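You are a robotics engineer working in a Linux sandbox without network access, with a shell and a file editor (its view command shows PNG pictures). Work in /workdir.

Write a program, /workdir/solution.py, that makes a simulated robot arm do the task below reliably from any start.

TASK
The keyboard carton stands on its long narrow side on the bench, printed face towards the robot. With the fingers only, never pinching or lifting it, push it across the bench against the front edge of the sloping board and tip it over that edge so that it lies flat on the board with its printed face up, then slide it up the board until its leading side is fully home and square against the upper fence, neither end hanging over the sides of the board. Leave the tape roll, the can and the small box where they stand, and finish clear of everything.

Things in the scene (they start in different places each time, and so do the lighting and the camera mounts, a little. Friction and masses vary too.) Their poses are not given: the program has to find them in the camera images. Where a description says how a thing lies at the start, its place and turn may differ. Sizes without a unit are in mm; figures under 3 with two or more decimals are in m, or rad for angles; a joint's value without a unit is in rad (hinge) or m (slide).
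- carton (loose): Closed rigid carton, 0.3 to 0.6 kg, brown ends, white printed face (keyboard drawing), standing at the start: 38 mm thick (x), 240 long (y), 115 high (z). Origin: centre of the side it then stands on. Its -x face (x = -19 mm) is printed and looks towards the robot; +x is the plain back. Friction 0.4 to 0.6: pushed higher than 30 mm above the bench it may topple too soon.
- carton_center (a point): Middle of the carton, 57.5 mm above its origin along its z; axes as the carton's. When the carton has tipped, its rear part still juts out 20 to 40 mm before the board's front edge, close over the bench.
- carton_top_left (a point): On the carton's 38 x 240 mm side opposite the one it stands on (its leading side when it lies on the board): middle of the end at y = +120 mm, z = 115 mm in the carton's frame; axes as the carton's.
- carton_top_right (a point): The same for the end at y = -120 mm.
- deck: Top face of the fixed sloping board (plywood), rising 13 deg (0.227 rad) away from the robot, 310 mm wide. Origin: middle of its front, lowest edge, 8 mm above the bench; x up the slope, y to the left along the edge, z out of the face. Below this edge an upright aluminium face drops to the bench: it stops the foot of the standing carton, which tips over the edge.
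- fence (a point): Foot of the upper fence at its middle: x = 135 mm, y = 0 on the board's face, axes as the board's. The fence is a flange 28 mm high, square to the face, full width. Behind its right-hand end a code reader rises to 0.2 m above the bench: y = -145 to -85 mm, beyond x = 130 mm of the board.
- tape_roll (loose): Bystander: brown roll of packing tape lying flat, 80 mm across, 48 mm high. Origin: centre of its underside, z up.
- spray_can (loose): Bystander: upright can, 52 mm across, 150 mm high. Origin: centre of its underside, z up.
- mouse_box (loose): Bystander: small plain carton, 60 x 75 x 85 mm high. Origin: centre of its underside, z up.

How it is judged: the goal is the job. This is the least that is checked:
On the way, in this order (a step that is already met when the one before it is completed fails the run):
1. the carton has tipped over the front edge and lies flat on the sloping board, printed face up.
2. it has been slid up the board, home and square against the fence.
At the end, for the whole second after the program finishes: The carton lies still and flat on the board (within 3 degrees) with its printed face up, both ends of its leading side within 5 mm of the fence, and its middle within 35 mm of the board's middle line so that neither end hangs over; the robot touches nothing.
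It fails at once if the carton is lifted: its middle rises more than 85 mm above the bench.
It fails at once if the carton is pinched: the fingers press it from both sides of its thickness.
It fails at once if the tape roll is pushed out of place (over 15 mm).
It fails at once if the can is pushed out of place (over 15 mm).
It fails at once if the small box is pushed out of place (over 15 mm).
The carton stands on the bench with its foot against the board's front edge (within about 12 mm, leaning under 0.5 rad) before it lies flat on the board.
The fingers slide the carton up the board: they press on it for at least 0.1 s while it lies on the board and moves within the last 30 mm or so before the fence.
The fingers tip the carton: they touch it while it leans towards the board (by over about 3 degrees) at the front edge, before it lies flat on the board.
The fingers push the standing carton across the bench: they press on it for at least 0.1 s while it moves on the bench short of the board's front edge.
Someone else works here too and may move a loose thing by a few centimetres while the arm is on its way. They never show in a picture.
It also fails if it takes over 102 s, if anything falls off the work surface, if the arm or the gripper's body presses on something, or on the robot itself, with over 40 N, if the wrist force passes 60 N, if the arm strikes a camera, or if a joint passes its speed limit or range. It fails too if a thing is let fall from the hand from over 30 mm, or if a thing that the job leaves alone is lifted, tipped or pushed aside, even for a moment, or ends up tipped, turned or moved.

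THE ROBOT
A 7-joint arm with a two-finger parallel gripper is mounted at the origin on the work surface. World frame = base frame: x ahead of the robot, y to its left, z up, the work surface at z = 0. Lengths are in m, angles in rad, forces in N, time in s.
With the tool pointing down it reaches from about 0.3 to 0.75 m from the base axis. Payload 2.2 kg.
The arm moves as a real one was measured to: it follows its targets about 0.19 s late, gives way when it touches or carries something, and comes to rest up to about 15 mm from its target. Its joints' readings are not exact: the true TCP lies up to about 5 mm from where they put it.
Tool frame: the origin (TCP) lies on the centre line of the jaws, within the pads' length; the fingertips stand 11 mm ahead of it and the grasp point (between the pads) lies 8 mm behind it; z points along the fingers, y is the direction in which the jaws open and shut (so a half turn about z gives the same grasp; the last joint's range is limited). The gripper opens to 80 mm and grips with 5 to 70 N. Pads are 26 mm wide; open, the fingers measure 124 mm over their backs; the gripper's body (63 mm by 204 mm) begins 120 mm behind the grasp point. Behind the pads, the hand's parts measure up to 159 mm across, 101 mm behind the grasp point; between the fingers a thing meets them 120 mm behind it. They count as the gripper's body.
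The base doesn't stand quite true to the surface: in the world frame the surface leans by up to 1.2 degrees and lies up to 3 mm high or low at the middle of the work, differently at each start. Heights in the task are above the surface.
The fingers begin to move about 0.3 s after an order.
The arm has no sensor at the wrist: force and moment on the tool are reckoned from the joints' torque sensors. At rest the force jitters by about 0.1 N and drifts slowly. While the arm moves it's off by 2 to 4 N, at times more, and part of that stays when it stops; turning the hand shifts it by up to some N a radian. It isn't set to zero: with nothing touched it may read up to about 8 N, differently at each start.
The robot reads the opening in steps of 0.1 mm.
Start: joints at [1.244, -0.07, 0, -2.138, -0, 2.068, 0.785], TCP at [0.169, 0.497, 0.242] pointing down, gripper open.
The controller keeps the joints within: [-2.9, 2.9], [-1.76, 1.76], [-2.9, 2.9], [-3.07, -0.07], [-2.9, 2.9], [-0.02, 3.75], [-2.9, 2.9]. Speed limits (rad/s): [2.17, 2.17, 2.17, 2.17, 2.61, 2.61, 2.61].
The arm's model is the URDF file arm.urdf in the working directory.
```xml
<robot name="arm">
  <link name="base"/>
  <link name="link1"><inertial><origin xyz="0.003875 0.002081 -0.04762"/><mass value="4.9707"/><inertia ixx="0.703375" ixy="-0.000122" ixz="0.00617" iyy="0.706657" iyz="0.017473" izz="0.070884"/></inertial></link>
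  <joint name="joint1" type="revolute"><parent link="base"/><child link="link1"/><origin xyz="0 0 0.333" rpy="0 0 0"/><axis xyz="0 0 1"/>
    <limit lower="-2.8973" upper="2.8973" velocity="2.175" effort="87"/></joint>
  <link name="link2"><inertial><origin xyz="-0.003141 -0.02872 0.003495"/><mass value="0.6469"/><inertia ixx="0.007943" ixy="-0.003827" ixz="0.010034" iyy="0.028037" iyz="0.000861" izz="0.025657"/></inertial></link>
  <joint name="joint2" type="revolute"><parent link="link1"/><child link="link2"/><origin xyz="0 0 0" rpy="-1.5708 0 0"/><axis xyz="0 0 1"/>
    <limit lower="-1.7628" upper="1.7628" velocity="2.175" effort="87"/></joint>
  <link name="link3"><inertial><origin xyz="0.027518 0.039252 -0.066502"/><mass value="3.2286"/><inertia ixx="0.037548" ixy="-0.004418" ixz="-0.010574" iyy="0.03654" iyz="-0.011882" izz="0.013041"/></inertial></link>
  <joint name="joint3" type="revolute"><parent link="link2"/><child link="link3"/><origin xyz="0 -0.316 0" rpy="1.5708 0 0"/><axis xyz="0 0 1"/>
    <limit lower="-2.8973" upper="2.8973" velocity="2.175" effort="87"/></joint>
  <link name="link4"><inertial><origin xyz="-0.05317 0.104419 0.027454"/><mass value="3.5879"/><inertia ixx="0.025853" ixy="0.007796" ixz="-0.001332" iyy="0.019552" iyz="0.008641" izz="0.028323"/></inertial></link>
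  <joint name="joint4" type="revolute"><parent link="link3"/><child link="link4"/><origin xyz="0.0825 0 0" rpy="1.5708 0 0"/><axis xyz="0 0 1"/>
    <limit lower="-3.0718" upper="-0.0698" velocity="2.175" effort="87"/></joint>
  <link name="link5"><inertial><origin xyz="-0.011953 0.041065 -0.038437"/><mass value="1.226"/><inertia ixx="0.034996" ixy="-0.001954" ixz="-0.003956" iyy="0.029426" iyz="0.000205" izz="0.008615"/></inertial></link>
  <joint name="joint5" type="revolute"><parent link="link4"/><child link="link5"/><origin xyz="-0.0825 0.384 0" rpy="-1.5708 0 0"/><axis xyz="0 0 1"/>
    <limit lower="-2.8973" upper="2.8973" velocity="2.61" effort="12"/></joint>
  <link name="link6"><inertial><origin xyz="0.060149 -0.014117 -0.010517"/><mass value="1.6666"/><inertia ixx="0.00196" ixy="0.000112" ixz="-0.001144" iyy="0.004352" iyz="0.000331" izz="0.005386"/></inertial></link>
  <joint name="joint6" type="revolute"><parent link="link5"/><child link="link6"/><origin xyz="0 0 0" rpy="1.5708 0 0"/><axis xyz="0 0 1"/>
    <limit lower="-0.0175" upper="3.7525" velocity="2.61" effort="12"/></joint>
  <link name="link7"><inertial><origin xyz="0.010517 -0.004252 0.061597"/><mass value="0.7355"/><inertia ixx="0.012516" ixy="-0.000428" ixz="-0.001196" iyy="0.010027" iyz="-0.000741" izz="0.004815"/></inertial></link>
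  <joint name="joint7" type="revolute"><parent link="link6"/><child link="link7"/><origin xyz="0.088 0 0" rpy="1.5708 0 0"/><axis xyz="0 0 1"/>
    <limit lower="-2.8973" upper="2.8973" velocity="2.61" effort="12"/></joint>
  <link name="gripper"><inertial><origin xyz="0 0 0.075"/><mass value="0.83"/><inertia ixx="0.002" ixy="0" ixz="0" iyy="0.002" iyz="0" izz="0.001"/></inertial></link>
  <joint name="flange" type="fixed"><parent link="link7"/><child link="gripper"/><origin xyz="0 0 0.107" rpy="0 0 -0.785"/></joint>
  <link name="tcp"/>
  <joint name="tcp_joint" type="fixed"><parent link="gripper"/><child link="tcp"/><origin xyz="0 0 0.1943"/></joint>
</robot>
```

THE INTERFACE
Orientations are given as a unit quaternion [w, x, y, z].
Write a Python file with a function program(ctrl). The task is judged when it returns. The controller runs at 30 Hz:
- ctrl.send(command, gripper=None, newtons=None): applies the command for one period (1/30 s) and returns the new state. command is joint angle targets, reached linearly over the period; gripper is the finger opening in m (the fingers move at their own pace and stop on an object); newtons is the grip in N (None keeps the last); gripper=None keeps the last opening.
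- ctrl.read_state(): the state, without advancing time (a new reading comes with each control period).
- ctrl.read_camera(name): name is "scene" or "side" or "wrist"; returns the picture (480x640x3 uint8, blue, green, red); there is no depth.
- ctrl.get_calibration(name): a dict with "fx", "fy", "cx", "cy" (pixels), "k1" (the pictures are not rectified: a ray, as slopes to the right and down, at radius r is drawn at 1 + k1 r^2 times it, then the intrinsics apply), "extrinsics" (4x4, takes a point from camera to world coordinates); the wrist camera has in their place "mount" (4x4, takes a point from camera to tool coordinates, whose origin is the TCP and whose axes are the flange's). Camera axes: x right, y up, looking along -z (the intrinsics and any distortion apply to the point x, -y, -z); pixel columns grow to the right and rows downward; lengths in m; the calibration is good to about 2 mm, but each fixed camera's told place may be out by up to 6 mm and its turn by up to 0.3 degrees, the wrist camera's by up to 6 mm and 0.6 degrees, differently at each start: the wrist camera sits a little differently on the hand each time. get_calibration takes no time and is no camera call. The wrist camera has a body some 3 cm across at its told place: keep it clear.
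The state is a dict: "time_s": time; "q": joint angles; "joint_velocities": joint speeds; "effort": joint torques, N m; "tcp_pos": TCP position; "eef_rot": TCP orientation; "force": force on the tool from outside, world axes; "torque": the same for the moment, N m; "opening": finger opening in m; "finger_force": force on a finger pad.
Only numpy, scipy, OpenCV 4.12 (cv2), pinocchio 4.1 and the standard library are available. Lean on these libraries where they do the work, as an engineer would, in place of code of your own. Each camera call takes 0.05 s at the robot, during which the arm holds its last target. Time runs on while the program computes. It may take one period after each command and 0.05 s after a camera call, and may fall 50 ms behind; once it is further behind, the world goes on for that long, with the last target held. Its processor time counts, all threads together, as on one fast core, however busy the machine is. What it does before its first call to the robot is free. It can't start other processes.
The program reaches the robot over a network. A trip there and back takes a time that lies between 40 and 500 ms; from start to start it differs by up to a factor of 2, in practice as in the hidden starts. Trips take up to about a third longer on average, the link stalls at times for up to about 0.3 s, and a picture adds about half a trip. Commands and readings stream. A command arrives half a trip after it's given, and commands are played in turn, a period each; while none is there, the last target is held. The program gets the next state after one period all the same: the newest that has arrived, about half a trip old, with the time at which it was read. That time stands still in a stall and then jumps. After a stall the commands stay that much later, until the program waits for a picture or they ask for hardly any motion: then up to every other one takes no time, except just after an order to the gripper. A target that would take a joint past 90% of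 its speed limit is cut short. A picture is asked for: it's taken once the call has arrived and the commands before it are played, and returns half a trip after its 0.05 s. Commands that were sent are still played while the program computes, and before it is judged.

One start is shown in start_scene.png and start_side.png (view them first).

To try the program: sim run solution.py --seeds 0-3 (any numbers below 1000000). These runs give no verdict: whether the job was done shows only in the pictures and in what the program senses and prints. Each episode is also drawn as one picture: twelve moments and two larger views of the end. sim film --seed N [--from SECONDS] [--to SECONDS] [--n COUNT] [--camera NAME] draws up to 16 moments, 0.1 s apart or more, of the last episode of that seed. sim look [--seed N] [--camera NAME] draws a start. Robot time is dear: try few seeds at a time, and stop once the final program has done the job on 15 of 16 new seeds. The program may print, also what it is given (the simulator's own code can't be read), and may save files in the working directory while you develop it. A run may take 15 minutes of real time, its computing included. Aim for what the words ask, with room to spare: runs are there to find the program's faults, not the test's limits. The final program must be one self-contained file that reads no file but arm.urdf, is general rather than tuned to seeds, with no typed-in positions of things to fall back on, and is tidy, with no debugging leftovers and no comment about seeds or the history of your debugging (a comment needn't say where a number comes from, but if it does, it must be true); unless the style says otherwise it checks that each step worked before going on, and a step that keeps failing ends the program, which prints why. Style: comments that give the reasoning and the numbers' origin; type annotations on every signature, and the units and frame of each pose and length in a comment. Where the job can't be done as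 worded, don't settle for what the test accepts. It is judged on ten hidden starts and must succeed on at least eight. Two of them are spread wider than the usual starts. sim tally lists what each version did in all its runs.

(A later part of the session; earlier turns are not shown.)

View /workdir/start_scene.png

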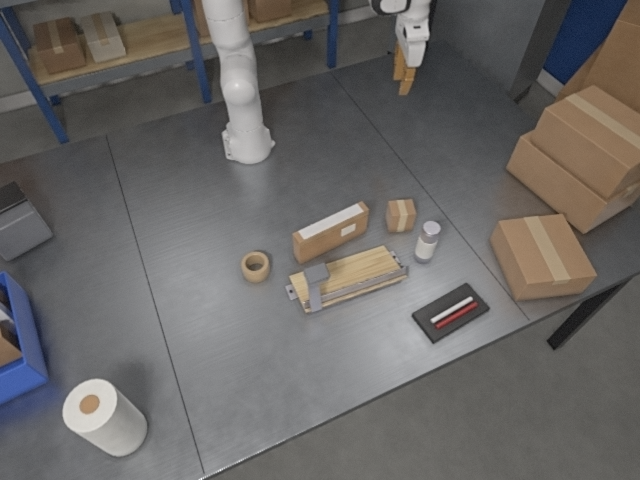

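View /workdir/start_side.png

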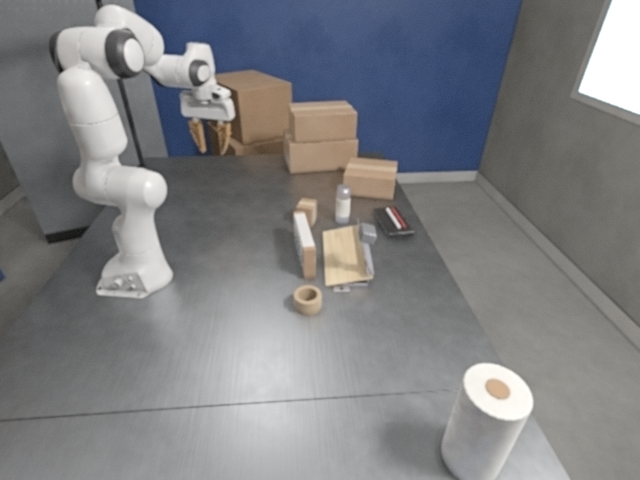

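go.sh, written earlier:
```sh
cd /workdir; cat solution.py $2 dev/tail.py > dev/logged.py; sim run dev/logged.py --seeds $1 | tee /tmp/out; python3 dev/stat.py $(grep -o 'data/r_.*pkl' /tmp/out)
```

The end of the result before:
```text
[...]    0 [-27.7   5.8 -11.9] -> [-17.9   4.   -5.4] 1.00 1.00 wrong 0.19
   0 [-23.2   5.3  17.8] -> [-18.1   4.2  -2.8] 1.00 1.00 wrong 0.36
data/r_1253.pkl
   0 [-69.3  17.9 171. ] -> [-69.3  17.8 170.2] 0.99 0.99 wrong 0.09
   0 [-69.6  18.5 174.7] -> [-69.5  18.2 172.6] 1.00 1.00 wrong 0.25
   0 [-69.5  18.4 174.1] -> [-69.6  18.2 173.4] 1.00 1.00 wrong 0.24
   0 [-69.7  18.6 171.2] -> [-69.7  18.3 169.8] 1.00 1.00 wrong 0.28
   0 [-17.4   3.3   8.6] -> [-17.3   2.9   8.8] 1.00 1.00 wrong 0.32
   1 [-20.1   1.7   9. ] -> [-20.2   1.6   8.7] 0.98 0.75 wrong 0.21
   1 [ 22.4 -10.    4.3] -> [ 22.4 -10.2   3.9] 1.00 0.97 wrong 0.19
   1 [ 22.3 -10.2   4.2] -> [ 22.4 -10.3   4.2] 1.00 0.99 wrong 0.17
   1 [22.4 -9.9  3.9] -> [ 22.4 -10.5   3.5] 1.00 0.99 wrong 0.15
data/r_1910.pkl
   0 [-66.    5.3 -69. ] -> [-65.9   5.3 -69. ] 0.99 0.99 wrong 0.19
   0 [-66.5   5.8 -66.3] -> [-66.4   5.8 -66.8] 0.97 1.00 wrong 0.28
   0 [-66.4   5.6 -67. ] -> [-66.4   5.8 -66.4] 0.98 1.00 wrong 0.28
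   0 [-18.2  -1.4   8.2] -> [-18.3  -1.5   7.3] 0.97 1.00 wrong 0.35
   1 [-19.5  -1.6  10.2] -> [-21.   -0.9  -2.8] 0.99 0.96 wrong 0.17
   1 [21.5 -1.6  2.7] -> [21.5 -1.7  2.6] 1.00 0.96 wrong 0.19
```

```bash
cd /workdir; export OMP_NUM_THREADS=1 OPENBLAS_NUM_THREADS=1; PYTHONPATH=dev python3 - <<'E'
from ed import r,between
between("# In sample pictures warm","\n\n\n@dataclass\nclass Face",'''# In sample pictures warm faces lay 0.06 (under glare) to 0.25 above the bench. No single
# split of warm from cold suits that range, so the rough searches try these in turn.
WARM_LEVELS = (0.07, 0.04, 0.11)
LEAST_STEP = 0.02  # rise in warmth that counts as an edge: a third of the faintest face's
# Least share of its edges that a fit must match. In sample pictures right fits had over
# 0.9 and wrong ones under 0.55.
SEEN = 0.7''')
r("> WARM_LEVEL / 2","> LEAST_STEP")
between("SEEN = 0.5","\n\nclass Job","")
r("board: Optional[Array]) -> int:","board: Optional[Array], level: float) -> int:")
between('''    """Index of the world pose at''',"    gain = np.zeros",'''    """Index of the world pose at which a thing explains most of the pictures, split into
    warm and cold at `level`. Once the board's world place is known, only what the bench
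    and the board leave unexplained counts."""
''')
r("view.warmth / WARM_LEVEL -","view.warmth / level -")
between('''    def __init__(self, views: Sequence[View])''',"        reach = np.arange",'''    def __init__(self) -> None:
        self.trims: dict[str, Array] = {}  # by camera, as View.correct takes them
        self.board: Optional[Array] = None  # world place of the edge frame
        self.centre: Optional[Array] = None  # about which the trims turn; world, m

    def find_board(self, views: Sequence[View]) -> bool:
        """Search the arm's reach for the board with the carton before it; says if found."""
        for level in WARM_LEVELS:
            self.trims = {name: np.zeros(6) for name in self.TRIM_SPREAD}
            for view in views:
                view.correct(self.trims[view.name], np.zeros(3))
            places = grid(np.arange(0.35, 0.76, 0.015), np.arange(-0.42, 0.43, 0.03),
                          np.arange(-0.75, 0.76, 0.15))
            for step in ((0.007, 0.01, 0.05), (0.003, 0.004, 0.015), (0, 0, 0)):
                poses = np.array([place_pose(place) @ DECK for place in places])
                self.board = places[best_pose(views, BOARD_PATTERN, poses, None, level)]
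                places = self.board + grid(*[range(-3, 4)] * 3) * step
            self.centre = np.array([self.board[0], self.board[1], 0.0])
            if self.locate(views, lying=False, survey=True)[1] > SEEN:
                return True
        return False

    def locate(self, views: Sequence[View], lying: bool, survey: bool) -> tuple[Array, float]:
        """The carton's place (deck frame if lying, else edge frame) and how well it matches.
        A fit that matches no better than SEEN leaves the board and the trims as they were."""
        board, trims = self.board, dict(self.trims)
        for level in WARM_LEVELS:
            for view in views:
                view.correct(self.trims[view.name], self.centre)
            place, match = self.fit(views, self.search(views, lying, level), lying, survey)
            if match > SEEN:
                break
            self.board, self.trims = board, dict(trims)
        return place, match

    def search(self, views: Sequence[View], lying: bool, level: float) -> Array:
        """Rough place of the carton: lying on the board, or standing anywhere before it."""
''')
r("poses, self.board)]","poses, self.board, level)]")
between('''    def locate(self, views: Sequence[View], lying: bool,
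''',"        free = [view",'''    def fit(self, views: Sequence[View], place: Array, lying: bool,
            survey: bool) -> tuple[Array, float]:
        """Fit the carton's rough place to the pictures' edges; returns it and the share of
        edges matched. A survey also fits the board and all trims, and must match the board
        too; otherwise only the wrist's trim is free, as it changes with the arm's pose."""
''')
r("        for reach in (0.016, 0.010, 0.005, 0.003):","        for reach in (0.016, 0.010, 0.005, 0.003):  # m: from the cameras' error down")
r("        return place, agreement(on_carton, carton), agreement(on_board, deck)",'''        match = agreement(on_carton, carton)
        return place, min(match, agreement(on_board, deck)) if survey else match''')
r("def look(self, views: Sequence[View], lying: bool)","def look(self, views: Sequence[View], lying: bool, survey: bool = False)")
r("place, agreed, _ = self.tracker.locate(views, lying, survey=False)","place, match = self.tracker.locate(views, lying, survey)")
r("{agreed:.2f}","{match:.2f}"); r("if agreed >","if match >")
r('''        self.ctrl, self.arm = ctrl, Arm(ctrl)
        self.tracker = Tracker(self.pictures("scene"))
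''','''        self.ctrl, self.arm, self.tracker = ctrl, Arm(ctrl), Tracker()
''')
between("            views = self.overview(SURVEY",'        raise StepFailed("the board and','''            if not self.tracker.find_board(self.pictures("scene")):
                continue
            views = self.overview(SURVEY_HEIGHT + 0.03 * attempt)
            place = self.look(views, lying=False, survey=True)
            if place is not None:
                self.say(f"board at {self.tracker.board.round(3)} (world; m, m, rad)")
                return place
''')
r('''        x, _, z = self.where(self.arm.nose())
        self.retreat(x, max(z, CLEAR_HEIGHT), 0.08)
''','''        goal = self.arm.nose()
        goal[2, 3] = max(goal[2, 3], CLEAR_HEIGHT)
        self.arm.move(goal, 0.08, guarded=False)
''')
E
sed -i 's/T=Tracker(v); b=T.board.copy(); t=time.process_time()-t; p,a,c=T.locate(v,False,True)/T=Tracker(); c=T.find_board(v); b=T.board.copy(); t=time.process_time()-t; p,a=T.locate(v,False,False)/; s/<75/<88/' dev/coarse.py
for s in $(seq 500 559); do p=$(sim look --seed $s | cut -d' ' -f2); mv $p data/looks/$s.png; done
python3 dev/coarse.py; awk 'length>100' solution.py
```

```text
data/looks/312.png [ 545.6  -94.3 -285.3    0.     0.     0.   -73.1   -5.7   34.5   79.4  100.     0.7]
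data/looks/412.png [ 593.   -20.  -200.     0.     0.     0.     4.9  117.1  657.7   23.     0.     4.1]
data/looks/422.png [ 594.    94.  -145.     0.     0.     0.     9.9  124.9  615.5   35.     0.     4.2]
data/looks/439.png [568.2 101.9 111.5   0.    0.    0.  -78.6  14.3  95.   81.2 100.    1.1]
200
[ 478.1 -252.8 -298.     0.     0.     0.   -83.1  -15.1 -216.    23.     0.     0.7]
[561.9 -17.1  23.5   0.    0.    0.  -71.8  -0.7  18.1 100.  100.    0.7]
[626.3 207.8 293.2   0.    0.    0.    9.9 124.9 657.7 100.  100.    4.2]
```

```bash
cd /workdir; sed -i 's/(322,351)/(412,422,312)/; s/T=Tracker(v); print(T.search(v,False)\*1e3); p,a,c=T.locate(v,False,True)/T=Tracker(); T.find_board(v); p,a=T.locate(v,False,False)/' /tmp/t.py; python3 /tmp/t.py
```

View /tmp/m.png

```text
[ 4.8 43.4 94.4]
[ 37.5 101.8 121.4]
[131.5 196.8 219. ]
```

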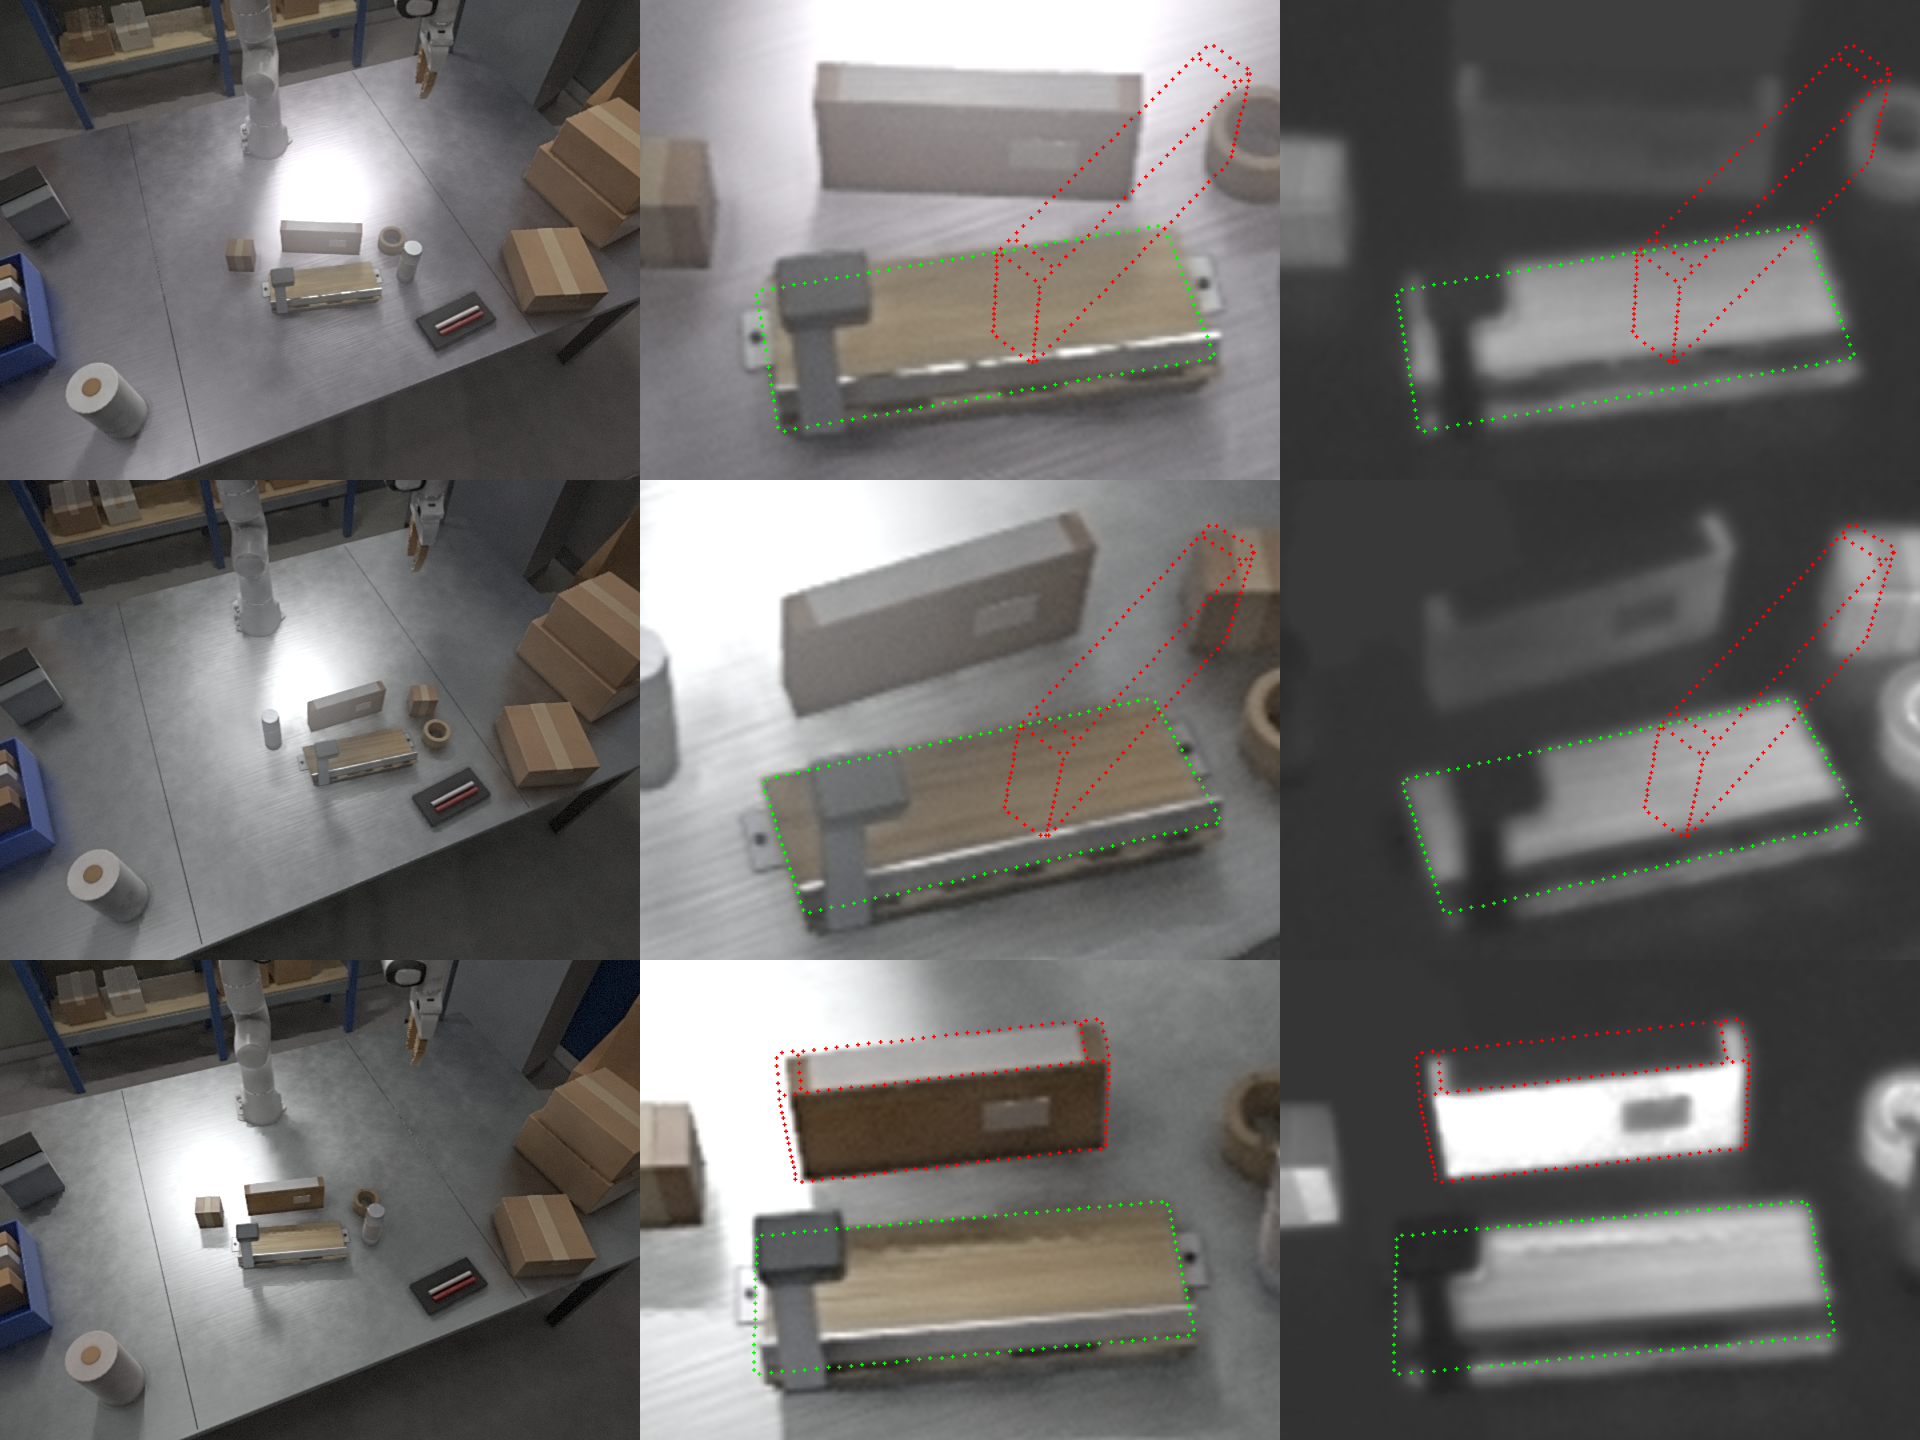

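```bash
cd /workdir; export OMP_NUM_THREADS=1 OPENBLAS_NUM_THREADS=1; PYTHONPATH=dev python3 - <<'E'
from ed import r,between
r("lay 0.06 (under glare)","lay about 0.035 (under glare)")
r("above the bench. No single\n# split","above the bench. No\n# single split")
r("(0.07, 0.04, 0.11)","(0.07, 0.04, 0.022, 0.11)")
r("LEAST_STEP = 0.02 ","LEAST_STEP = 0.012 ")
r("right fits had over\n# 0.9 and wrong ones under 0.55.","right fits mostly had\n# over 0.9, and wrong ones about 0.5 at best.")
E
python3 dev/coarse.py; sed -i 's/T=Tracker(mk(D\[.shots.\]\[:1\]))/T=Tracker(); T.find_board(mk(D["shots"][:1]))/; s/p,a,b=T.locate/b=0; p,a=T.locate/' dev/refit.py; ls data/r_* | xargs -P4 -n3 sh -c 'python3 dev/refit.py "$@" > /tmp/rf.$$; cat /tmp/rf.$$' _ | grep wrong | awk '{print $(NF-3),$NF}' > /tmp/w; sort -n /tmp/w | head -2; sort -k2 -n /tmp/w | tail -3; awk 'length>100' solution.py; sim run solution.py --seeds 412
```

```text
data/looks/312.png [ 545.6  -94.2 -285.5    0.     0.     0.   -73.1   -5.4   34.    80.   100.     0.7]
data/looks/412.png [ 593.   -20.  -200.     0.     0.     0.     6.1  116.5  662.9   26.6    0.     6.8]
data/looks/439.png [567.9 102.1 111.9   0.    0.    0.  -78.3  13.7  91.8  86.5 100.    1. ]
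200
[ 478.1 -252.8 -298.     0.     0.     0.   -83.1  -15.1 -215.9   26.6    0.     0.7]
[561.9 -17.1  23.5   0.    0.    0.  -72.   -0.7  17.9 100.  100.    0.7]
[626.3 207.8 293.2   0.    0.    0.    6.1 116.5 662.9 100.  100.    6.8]
0.94 0.33
0.96 0.24
0.97 0.46
1.00 0.46
0.98 0.48
seed 412: ran (24.61 s, 20.67 s of it while the program computed)
  peaks (forces smoothed over 0.04 s; joint_speed as a share of its limit): {'wrist_N': 0.03, 'joint_speed': 0.0}
  printed:
     21.9 s  stopped: the board and the standing carton were not found
seed 412 drawn, picture: /workdir/pics/film_39_412.png
1 run
```

```bash
cd /workdir; export OMP_NUM_THREADS=1 OPENBLAS_NUM_THREADS=1; PYTHONPATH=dev python3 - <<'E'
from ed import r,between
r("for the board with the carton before it; says if found.","for the board; says if its edges confirm the find.")
r('''            if self.locate(views, lying=False, survey=True)[1] > SEEN:
''','''            place = self.search(views, False, level)
            _, _, match = self.fit(views, place, lying=False, survey=True)
            if match > SEEN:
''')
r('''            place, match = self.fit(views, self.search(views, lying, level), lying, survey)
''','''            place = self.search(views, lying, level)
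            place, match, board_match = self.fit(views, place, lying, survey)
            if survey:
                match = min(match, board_match)
''')
between('''            survey: bool) -> tuple[Array, float]:
        """Fit''',"        free = [view",'''            survey: bool) -> tuple[Array, float, float]:
        """Fit the carton's rough place to the pictures' edges; returns it and the shares of
        its and the board's edges matched. A survey also fits the board and all trims;
        otherwise only the wrist's trim is free, as it changes with the arm's pose."""
''')
r('''        match = agreement(on_carton, carton)
        return place, min(match, agreement(on_board, deck)) if survey else match''',"        return place, agreement(on_carton, carton), agreement(on_board, deck)")
E
python3 dev/coarse.py; bash dev/go.sh 412
```

```text
data/looks/312.png [ 545.6  -94.2 -285.5    0.     0.     0.   -73.1   -5.4   34.    80.   100.     0.7]
data/looks/412.png [ 591.4  -13.4 -234.7    0.     0.     0.     2.5  120.8  755.3   26.8  100.     0.7]
data/looks/439.png [568.8 102.1 109.7   0.    0.    0.  -78.4  13.2  94.9  86.5 100.    0.7]
200
[ 478.1 -252.8 -298.     0.     0.     0.   -83.1  -15.1 -215.9   26.8  100.     0.6]
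[561.9 -15.2  23.5   0.    0.    0.  -72.   -0.7  17.9 100.  100.    0.7]
[626.3 207.8 293.2   0.    0.    0.    2.5 120.8 755.3 100.  100.    0.8]
seed 412: ran (17.59 s, 6.38 s of it while the program computed)
  peaks (forces smoothed over 0.04 s; joint_speed as a share of its limit): {'wrist_N': 1.07, 'joint_speed': 0.33}
  printed:
      7.7 s  standing carton at x -71.9 mm, y 12.1 mm, -10.7 deg: match 0.79
      7.7 s  board at [ 0.57  -0.015 -0.23 ] (world; m, m, rad)
     11.5 s  standing carton at x 3.2 mm, y -113.4 mm, -39.8 deg: match 0.18
     13.2 s  standing carton at x 10.7 mm, y -131.6 mm, -28.5 deg: match 0.21
     14.9 s  standing carton at x 11.0 mm, y -128.2 mm, -29.2 deg: match 0.22
     14.9 s  stopped: the carton is not seen standing before the board
    data/r_8291.pkl
seed 412 drawn, picture: /workdir/pics/film_40_412.png
1 run
data/r_8291.pkl q4min -2.73
```

```bash
cd /workdir; export OMP_NUM_THREADS=1 OPENBLAS_NUM_THREADS=1; PYTHONPATH=dev python3 - <<'E'
from ed import r,between
r('''"scene": np.repeat((0.006, 0.010), 3)}''','''"scene": np.repeat((0.006, 0.010), 3),
                   "side": np.repeat((0.006, 0.010), 3)}''')
r("the scene camera's turn acts","a fixed camera's turn acts")
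r('if survey or view.name == "wrist"]','if survey or view.name != "scene"]')
r("otherwise only the wrist's trim is free, as it changes with the arm's pose.","otherwise the scene camera's trim is kept and the others are fitted to the board.")
between('''        """The standing carton's place, by''',"            if place is not None:\n                return place\n        raise StepFailed(\"the carton is not",'''        """The standing carton's place. The scene camera has the best view of it, and the
        side camera stands in if glare blinds that one."""
        for name in ("scene", "side") * 2:
            place = self.look(self.pictures(name), lying=False)
''')
E
cat > /tmp/t2.py <<'E'
import sys; sys.path.insert(0,'dev')
from vis import *
for f in sorted(glob.glob('data/r_*')):
  D=pickle.load(open(f,'rb')); mk=lambda a:[View(nm,im,D['cal'][nm],tool_pose(s)) for nm,im,s in a]
  if D['shots'][1][0]!='side': continue
  T=Tracker(); T.find_board(mk(D['shots'][:1])); p,a=T.locate(mk(D['shots'][2:4]),False,True); q,b=T.locate(mk(D['shots'][1:2]),False,False); print((q-p)*1e3,'%.2f %.2f'%(a,b))
E
python3 /tmp/t2.py; bash dev/go.sh 412
```

```text
[ 0.8 11.8 -0.3] 0.99 0.96
[ 72.1 -55.1 115.6] 1.00 0.04
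[  3.1  17.2 -26.8] 0.99 0.92
[-4.4 12.2  3.2] 0.96 0.93
[-4.4  5.2 40. ] 1.00 0.91
[-4.6 -0.3 43.8] 0.94 0.95
[-7.2  4.1 64.4] 0.97 0.88
[  25.9  169.5 -501.6] 1.00 0.09
[-1.1 18.4  2.9] 0.99 0.85
[-0.9 16.  12.9] 0.97 0.83
seed 412: ran (66.13 s, 6.62 s of it while the program computed)
  peaks (forces smoothed over 0.04 s; joint_speed as a share of its limit): {'wrist_N': 20.1, 'joint_speed': 0.41}
  printed:
      7.7 s  standing carton at x -71.9 mm, y 12.1 mm, -10.7 deg: match 0.79
      7.7 s  board at [ 0.57  -0.015 -0.23 ] (world; m, m, rad)
     11.5 s  standing carton at x 3.2 mm, y -113.4 mm, -39.8 deg: match 0.18
     12.3 s  standing carton at x -67.2 mm, y 6.8 mm, -10.3 deg: match 0.86
     18.1 s  bench felt at -2.7 mm
     19.3 s  standing carton at x -73.3 mm, y 12.4 mm, -9.6 deg: match 0.96
     26.2 s  nose stopped at x -41.0 mm
     28.0 s  standing carton at x -18.6 mm, y 4.2 mm, 1.4 deg: match 0.98
     34.4 s  nose ran free at x 18.9 mm
     36.8 s  lying carton at x -21.6 mm, y 5.6 mm, 0.4 deg: match 0.97
     45.7 s  nose stopped at x 12.7 mm
     51.2 s  lying carton at x 19.6 mm, y -4.3 mm, -0.9 deg: match 1.00
     59.2 s  nose stopped at x 16.1 mm
     64.7 s  lying carton at x 21.6 mm, y -5.6 mm, 0.1 deg: match 1.00
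     64.7 s  done: the carton lies home against the fence
    data/r_8291.pkl
seed 412 drawn, picture: /workdir/pics/film_41_412.png
1 run
data/r_8291.pkl q4min -2.81 x -131..-41 z 16..19 lead 15 | x -49..8 z 82..94 lead 8 | x -61..13 z 23..32 lead 34 | x -22..16 z 32..36 lead 38
```

```bash
cd /workdir; PYTHONPATH=dev python3 - <<'E'
from ed import r
r("side camera stands in if glare blinds that one.","side camera, good only to a centimetre or two, stands in if glare blinds that one.")
r('''    def sample''' if False else "        \"\"\"Pictures with the nose","        \"\"\"Pictures with the nose")
E
sed -n '/^# -* vision/,/^@dataclass/p;/^class Tracker/,/def adopt/p' solution.py; awk 'length>100' solution.py; sim run solution.py --seeds 700-715 > /tmp/fin; grep -E "^seed [0-9]+:|peaks|done|stopped:|moved|under|lying|match 0\.[0-7]" /tmp/fin | sed 's/(forces.*limit)//'; sim tally | tail -3
```

```text
# ----------------------------------------------------------------------------- vision
# Plywood and cardboard are "warm" (more yellow than blue); the bench, the metal and the
# print are not. As a ratio this survives shadow, glare and changes of exposure, so things
# are modelled as warm and cold faces and fitted to the warmth of the pictures.

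COLD, WARM, HIDDEN = 0, 1, 2
# In sample pictures warm faces lay about 0.035 (under glare) to 0.25 above the bench. No
# single split of warm from cold suits that range, so the rough searches try these in turn.
WARM_LEVELS = (0.07, 0.04, 0.022, 0.11)
LEAST_STEP = 0.012  # rise in warmth that counts as an edge: a third of the faintest face's
# Least share of its edges that a fit must match. In sample pictures right fits mostly had
# over 0.9, and wrong ones about 0.5 at best.
SEEN = 0.7


@dataclass
class Tracker:
    """Keeps the board's place and the cameras' corrections, and finds the carton."""

    # Likely size of each camera's trim (3 x m, 3 x rad), from the task's bounds on the
    # calibration and the bench's lean; a fixed camera's turn acts over more than 1 m.
    TRIM_SPREAD = {"wrist": np.repeat((0.004, 0.010), 3), "scene": np.repeat((0.006, 0.010), 3),
                   "side": np.repeat((0.006, 0.010), 3)}

    def __init__(self) -> None:
        self.trims: dict[str, Array] = {}  # by camera, as View.correct takes them
        self.board: Optional[Array] = None  # world place of the edge frame
        self.centre: Optional[Array] = None  # about which the trims turn; world, m

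    def find_board(self, views: Sequence[View]) -> bool:
        """Search the arm's reach for the board; says if its edges confirm the find."""
        for level in WARM_LEVELS:
            self.trims = {name: np.zeros(6) for name in self.TRIM_SPREAD}
            for view in views:
                view.correct(self.trims[view.name], np.zeros(3))
            places = grid(np.arange(0.35, 0.76, 0.015), np.arange(-0.42, 0.43, 0.03),
                          np.arange(-0.75, 0.76, 0.15))
            for step in ((0.007, 0.01, 0.05), (0.003, 0.004, 0.015), (0, 0, 0)):
                poses = np.array([place_pose(place) @ DECK for place in places])
                self.board = places[best_pose(views, BOARD_PATTERN, poses, None, level)]
                places = self.board + grid(*[range(-3, 4)] * 3) * step
            self.centre = np.array([self.board[0], self.board[1], 0.0])
            place = self.search(views, False, level)
            _, _, match = self.fit(views, place, lying=False, survey=True)
            if match > SEEN:
                return True
        return False

    def locate(self, views: Sequence[View], lying: bool, survey: bool) -> tuple[Array, float]:
        """The carton's place (deck frame if lying, else edge frame) and how well it matches.
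        A fit that matches no better than SEEN leaves the board and the trims as they were."""
        board, trims = self.board, dict(self.trims)
        for level in WARM_LEVELS:
            for view in views:
                view.correct(self.trims[view.name], self.centre)
            place = self.search(views, lying, level)
            place, match, board_match = self.fit(views, place, lying, survey)
            if survey:
                match = min(match, board_match)
            if match > SEEN:
                break
            self.board, self.trims = board, dict(trims)
        return place, match

    def search(self, views: Sequence[View], lying: bool, level: float) -> Array:
        """Rough place of the carton: lying on the board, or standing anywhere before it."""
        reach = np.arange(-0.07, 0.031, 0.01) if lying else np.arange(-0.25, -0.009, 0.012)
        places = grid(reach, np.arange(-0.12, 0.121, 0.012), np.arange(-0.5, 0.51, 0.1))
        for _ in range(2):
            poses = np.array([carton_pose(self.board, place, lying) for place in places])
            best = places[best_pose(views, CARTON_FACES, poses, self.board, level)]
            places = best + grid(*[range(-3, 4)] * 3) * (0.004, 0.004, 0.03)
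        return best

    def fit(self, views: Sequence[View], place: Array, lying: bool,
            survey: bool) -> tuple[Array, float, float]:
        """Fit the carton's rough place to the pictures' edges; returns it and the shares of
        its and the board's edges matched. A survey also fits the board and all trims;
        otherwise the scene camera's trim is kept and the others are fitted to the board."""
        free = [view for view in views if survey or view.name != "scene"]
        spread = np.ravel([self.TRIM_SPREAD[view.name] for view in free])
        values = np.concatenate([self.trims[view.name] for view in free] + [place]
                                + ([self.board] if survey else []))

        def adopt(values: Array) -> tuple[Array, Array, Array]:
seed 700: ran (51.96 s, 3.05 s of it while the program computed)
  peaks : {'wrist_N': 22.61, 'joint_speed': 0.5}
     34.9 s  lying carton at x -20.3 mm, y 4.8 mm, 0.8 deg: match 1.00
     50.4 s  lying carton at x 20.4 mm, y 1.1 mm, 0.0 deg: match 1.00
     50.4 s  done: the carton lies home against the fence
seed 701: ran (51.39 s, 3.02 s of it while the program computed)
  peaks : {'wrist_N': 23.42, 'joint_speed': 0.45}
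     33.4 s  lying carton at x -19.3 mm, y 1.2 mm, 0.6 deg: match 0.99
     49.9 s  lying carton at x 21.3 mm, y 1.4 mm, 0.0 deg: match 0.99
     49.9 s  done: the carton lies home against the fence
seed 702: ran (53.41 s, 3.11 s of it while the program computed)
  peaks : {'wrist_N': 22.81, 'joint_speed': 0.46}
     36.0 s  lying carton at x -17.4 mm, y -1.6 mm, 0.6 deg: match 1.00
     51.9 s  lying carton at x 20.8 mm, y 0.4 mm, 0.1 deg: match 1.00
     51.9 s  done: the carton lies home against the fence
seed 703: ran (47.22 s, 3.02 s of it while the program computed)
  peaks : {'wrist_N': 19.61, 'joint_speed': 0.4}
     31.3 s  lying carton at x -19.1 mm, y -3.5 mm, 0.6 deg: match 1.00
     45.8 s  lying carton at x 21.8 mm, y -1.6 mm, 0.1 deg: match 1.00
     45.8 s  done: the carton lies home against the fence
seed 704: ran (50.41 s, 2.92 s of it while the program computed)
  peaks : {'wrist_N': 21.6, 'joint_speed': 0.44}
     33.6 s  lying carton at x -18.8 mm, y 6.0 mm, -0.2 deg: match 0.98
     48.9 s  lying carton at x 21.6 mm, y -4.3 mm, 0.0 deg: match 1.00
     48.9 s  done: the carton lies home against the fence
seed 705: ran (47.37 s, 3.01 s of it while the program computed)
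  peaks : {'wrist_N': 17.52, 'joint_speed': 0.5}
     32.2 s  lying carton at x -19.3 mm, y 5.3 mm, 0.7 deg: match 1.00
     46.0 s  lying carton at x 21.1 mm, y -1.7 mm, 0.1 deg: match 1.00
     46.0 s  done: the carton lies home against the fence
seed 706: ran (47.56 s, 2.95 s of it while the program computed)
  peaks : {'wrist_N': 18.11, 'joint_speed': 0.44}
     32.4 s  lying carton at x -20.8 mm, y 6.0 mm, 0.7 deg: match 1.00
     46.1 s  lying carton at x 20.9 mm, y -0.5 mm, 0.1 deg: match 1.00
     46.1 s  done: the carton lies home against the fence
seed 707: ran (49.43 s, 2.94 s of it while the program computed)
  peaks : {'wrist_N': 21.05, 'joint_speed': 0.45}
     33.4 s  lying carton at x -19.0 mm, y 3.5 mm, 0.3 deg: match 0.99
     48.0 s  lying carton at x 21.6 mm, y -1.4 mm, 0.2 deg: match 1.00
     48.0 s  done: the carton lies home against the fence
seed 708: ran (54.33 s, 3.02 s of it while the program computed)
  peaks : {'wrist_N': 21.63, 'joint_speed': 0.38}
     35.5 s  lying carton at x -24.4 mm, y -0.9 mm, -0.0 deg: match 1.00
     52.9 s  lying carton at x 20.5 mm, y -4.7 mm, 0.2 deg: match 1.00
     52.9 s  done: the carton lies home against the fence
seed 709: ran (48.89 s, 3.05 s of it while the program computed)
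  peaks : {'wrist_N': 19.39, 'joint_speed': 0.44}
     32.7 s  lying carton at x -21.5 mm, y 1.6 mm, 0.6 deg: match 1.00
     47.5 s  lying carton at x 22.2 mm, y -4.2 mm, 0.1 deg: match 1.00
     47.5 s  done: the carton lies home against the fence
seed 710: ran (51.47 s, 3.09 s of it while the program computed)
  peaks : {'wrist_N': 19.76, 'joint_speed': 0.54}
     34.4 s  lying carton at x -16.9 mm, y -0.6 mm, 0.8 deg: match 1.00
     50.0 s  lying carton at x 21.2 mm, y -2.2 mm, 0.3 deg: match 1.00
     50.0 s  done: the carton lies home against the fence
seed 711: ran (49.3 s, 3.02 s of it while the program computed)
  peaks : {'wrist_N': 17.82, 'joint_speed': 0.49}
     33.5 s  lying carton at x -19.3 mm, y -3.5 mm, -0.2 deg: match 1.00
     47.8 s  lying carton at x 21.4 mm, y -3.9 mm, 0.4 deg: match 1.00
     47.8 s  done: the carton lies home against the fence
seed 712: ran (47.92 s, 2.92 s of it while the program computed)
  peaks : {'wrist_N': 19.69, 'joint_speed': 0.41}
     32.3 s  lying carton at x -18.5 mm, y 3.3 mm, 0.5 deg: match 0.99
     46.5 s  lying carton at x 21.1 mm, y 0.9 mm, 0.1 deg: match 1.00
     46.5 s  done: the carton lies home against the fence
seed 713: ran (82.03 s, 3.76 s of it while the program computed)
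  peaks : {'wrist_N': 21.52, 'joint_speed': 0.46}
      6.9 s  standing carton at x -68.4 mm, y 2.5 mm, -10.0 deg: match 0.72
     35.7 s  lying carton at x -5.1 mm, y -0.7 mm, 1.3 deg: match 1.00
     50.2 s  lying carton at x 39.7 mm, y -4.7 mm, 0.6 deg: match 0.98
     64.8 s  lying carton at x 38.7 mm, y -4.8 mm, 0.7 deg: match 0.98
     79.2 s  lying carton at x 40.1 mm, y -4.8 mm, 0.7 deg: match 0.98
     79.2 s  stopped: the carton does not come home and square against the fence
seed 714: ran (53.89 s, 3.15 s of it while the program computed)
  peaks : {'wrist_N': 20.24, 'joint_speed': 0.44}
     37.0 s  lying carton at x -17.3 mm, y -3.6 mm, 0.4 deg: match 1.00
     52.4 s  lying carton at x 22.8 mm, y -0.9 mm, 0.0 deg: match 1.00
     52.4 s  done: the carton lies home against the fence
seed 715: ran (48.37 s, 2.93 s of it while the program computed)
  peaks : {'wrist_N': 19.16, 'joint_speed': 0.42}
     33.0 s  lying carton at x -21.6 mm, y 2.8 mm, -0.4 deg: match 0.97
     47.0 s  lying carton at x 21.0 mm, y -2.6 mm, 0.4 deg: match 1.00
     47.0 s  done: the carton lies home against the fence
version 13, dev/logged.py: 1 runs, on seeds 412; peak wrist force 1 N, highest fall 0 mm, largest shift of a thing to be left alone 0 mm
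version 14, dev/logged.py: 1 runs, on seeds 412; peak wrist force 20 N, highest fall 0 mm, largest shift of a thing to be left alone 0 mm
version 15, solution.py as it stands: 16 runs, on seeds 700-715; peak wrist force 23 N, highest fall 0 mm, largest shift of a thing to be left alone 0 mm
```

```bash
cd /workdir; grep -A22 "^seed 713:" /tmp/fin; python3 -c "
import cv2,glob,numpy as np
o=[]
for s in range(700,716):
    im=cv2.resize(cv2.imread(glob.glob(f'pics/film_*_{s}.png')[0])[675:975,:600],(480,240),interpolation=cv2.INTER_AREA); cv2.putText(im,str(s),(5,230),0,.7,(0,255,255),2); o.append(im)
cv2.imwrite('/tmp/m.png',np.vstack([np.hstack(o[i:i+4]) for i in range(0,16,4)]))"; cp pics/film_*_713.png /tmp/m2.png
```

View /tmp/m.png

View /tmp/m2.png

```text
seed 713: ran (82.03 s, 3.76 s of it while the program computed)
  peaks (forces smoothed over 0.04 s; joint_speed as a share of its limit): {'wrist_N': 21.52, 'joint_speed': 0.46}
  printed:
      6.9 s  standing carton at x -68.4 mm, y 2.5 mm, -10.0 deg: match 0.72
      6.9 s  board at [ 0.531 -0.024 -0.283] (world; m, m, rad)
      9.9 s  standing carton at x -68.7 mm, y 2.7 mm, -9.7 deg: match 1.00
     15.2 s  bench felt at 1.8 mm
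     16.2 s  standing carton at x -68.7 mm, y 2.6 mm, -9.7 deg: match 1.00
     24.5 s  nose stopped at x -27.7 mm
     26.3 s  standing carton at x -13.9 mm, y 2.0 mm, 0.8 deg: match 1.00
     32.8 s  nose ran free at x 18.3 mm
     35.7 s  lying carton at x -5.1 mm, y -0.7 mm, 1.3 deg: match 1.00
     44.4 s  nose stopped at x 14.1 mm
     50.2 s  lying carton at x 39.7 mm, y -4.7 mm, 0.6 deg: match 0.98
     58.8 s  nose stopped at x 13.9 mm
     64.8 s  lying carton at x 38.7 mm, y -4.8 mm, 0.7 deg: match 0.98
     73.3 s  nose stopped at x 14.0 mm
     79.2 s  lying carton at x 40.1 mm, y -4.8 mm, 0.7 deg: match 0.98
     79.2 s  stopped: the carton does not come home and square against the fence
seed 714: ran (53.89 s, 3.15 s of it while the program computed)
  peaks (forces smoothed over 0.04 s; joint_speed as a share of its limit): {'wrist_N': 20.24, 'joint_speed': 0.44}
  printed:
      7.1 s  standing carton at x -75.7 mm, y -9.8 mm, 10.0 deg: match 0.99
```

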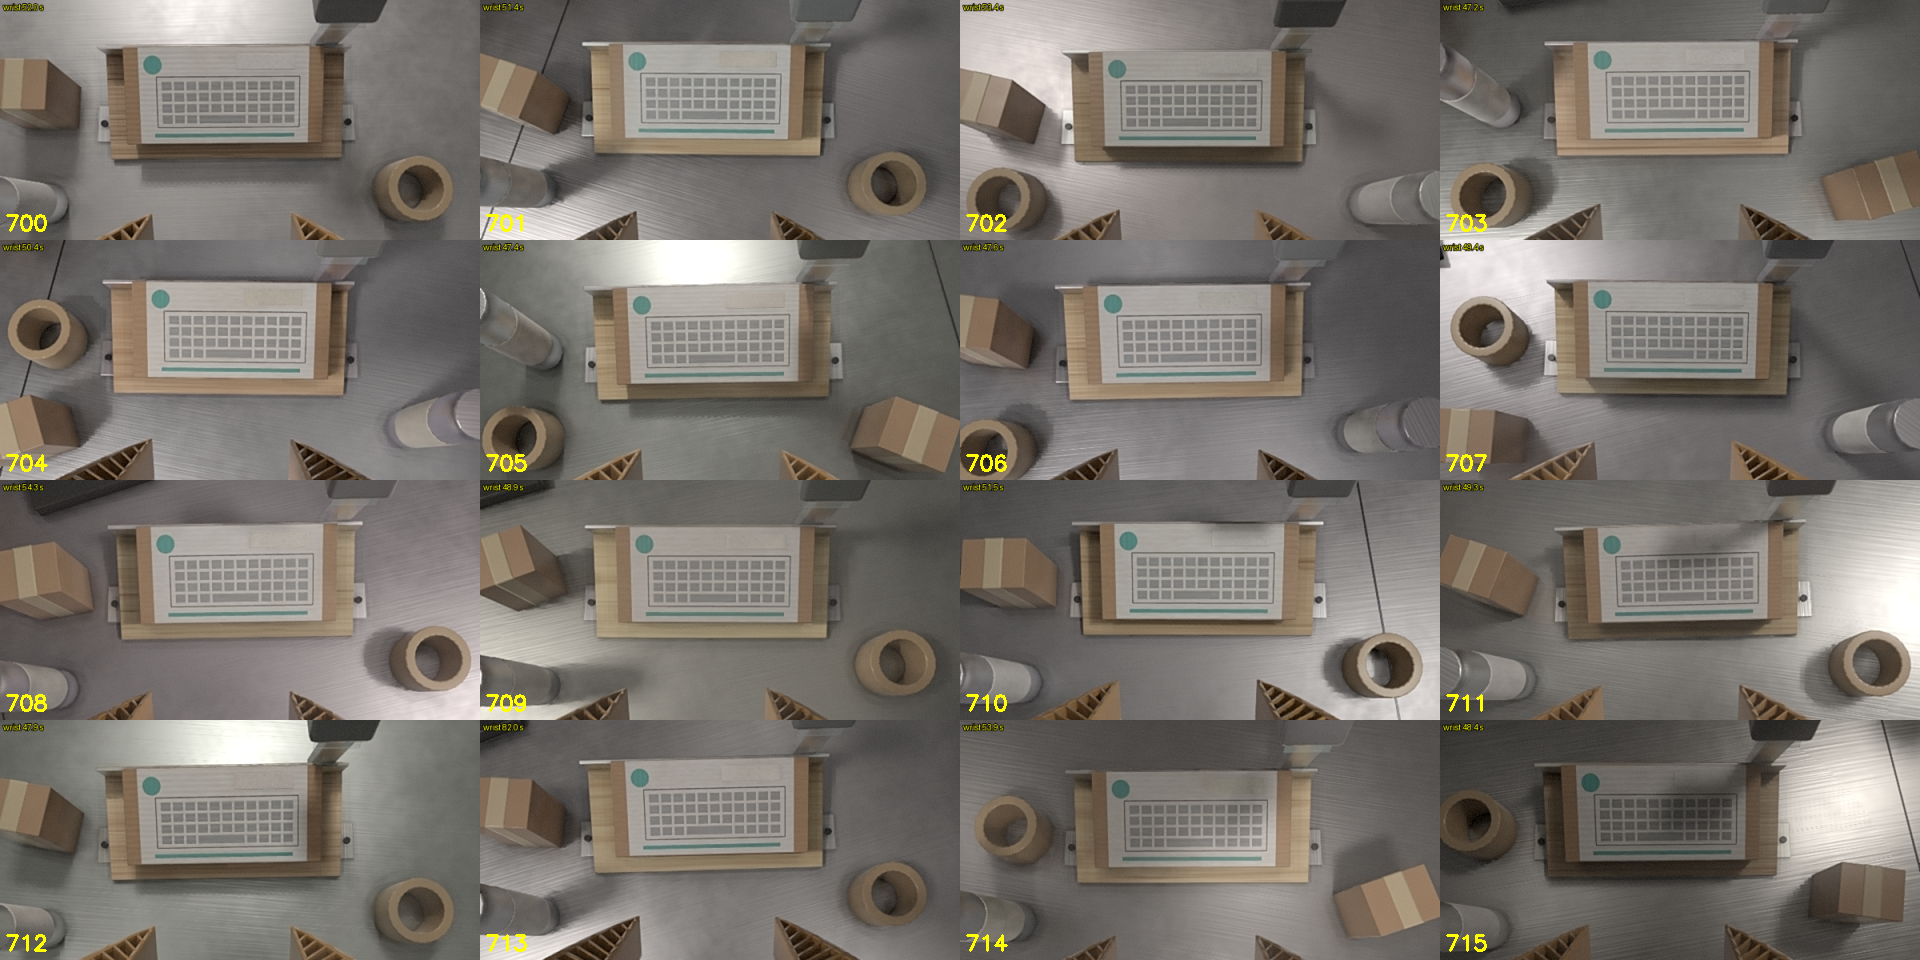

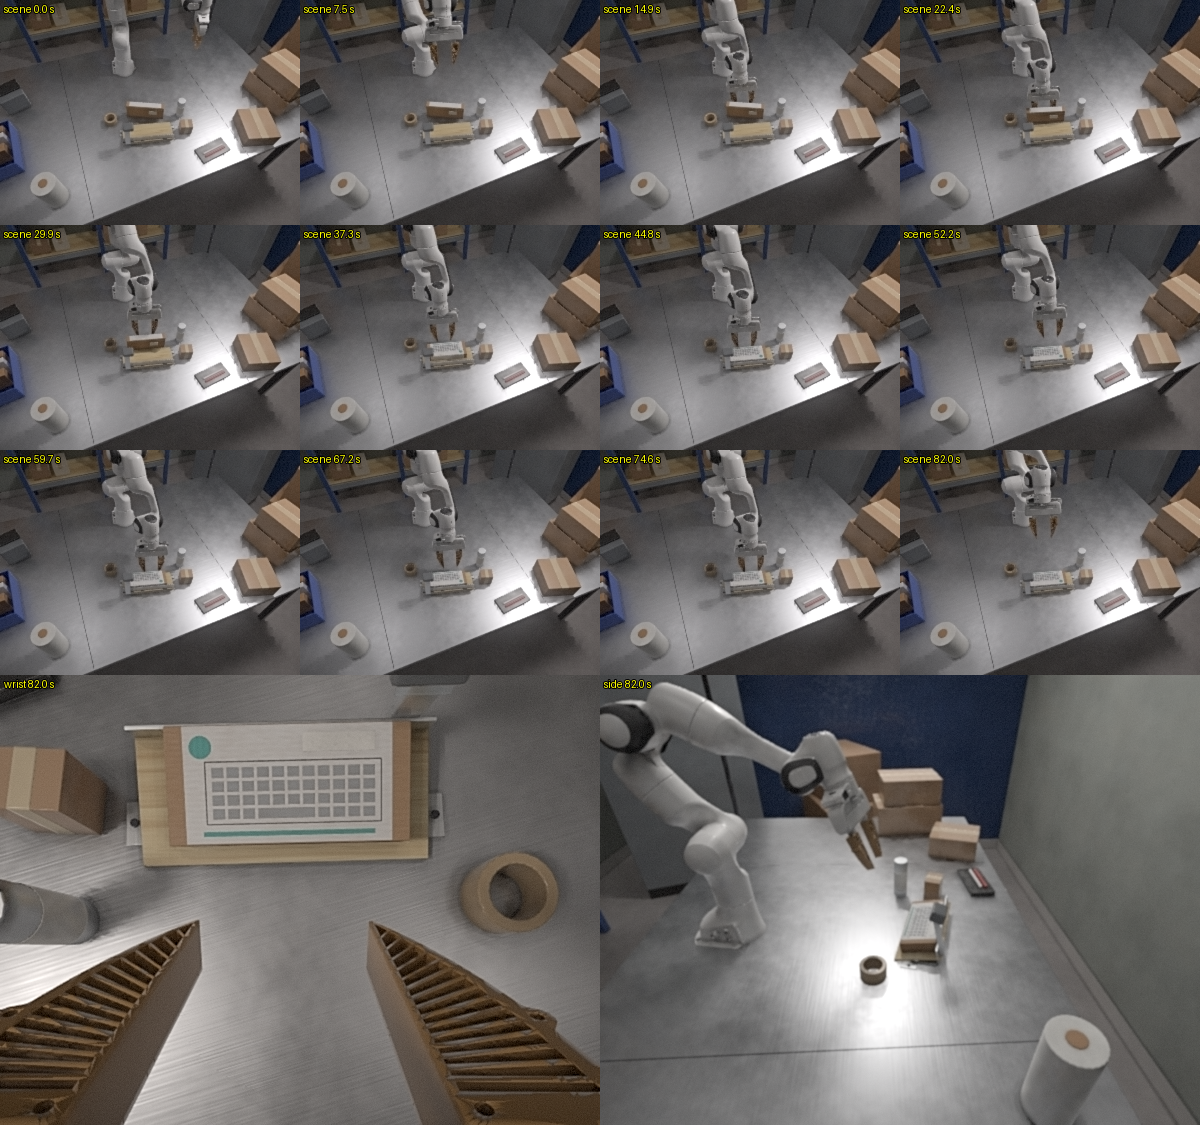

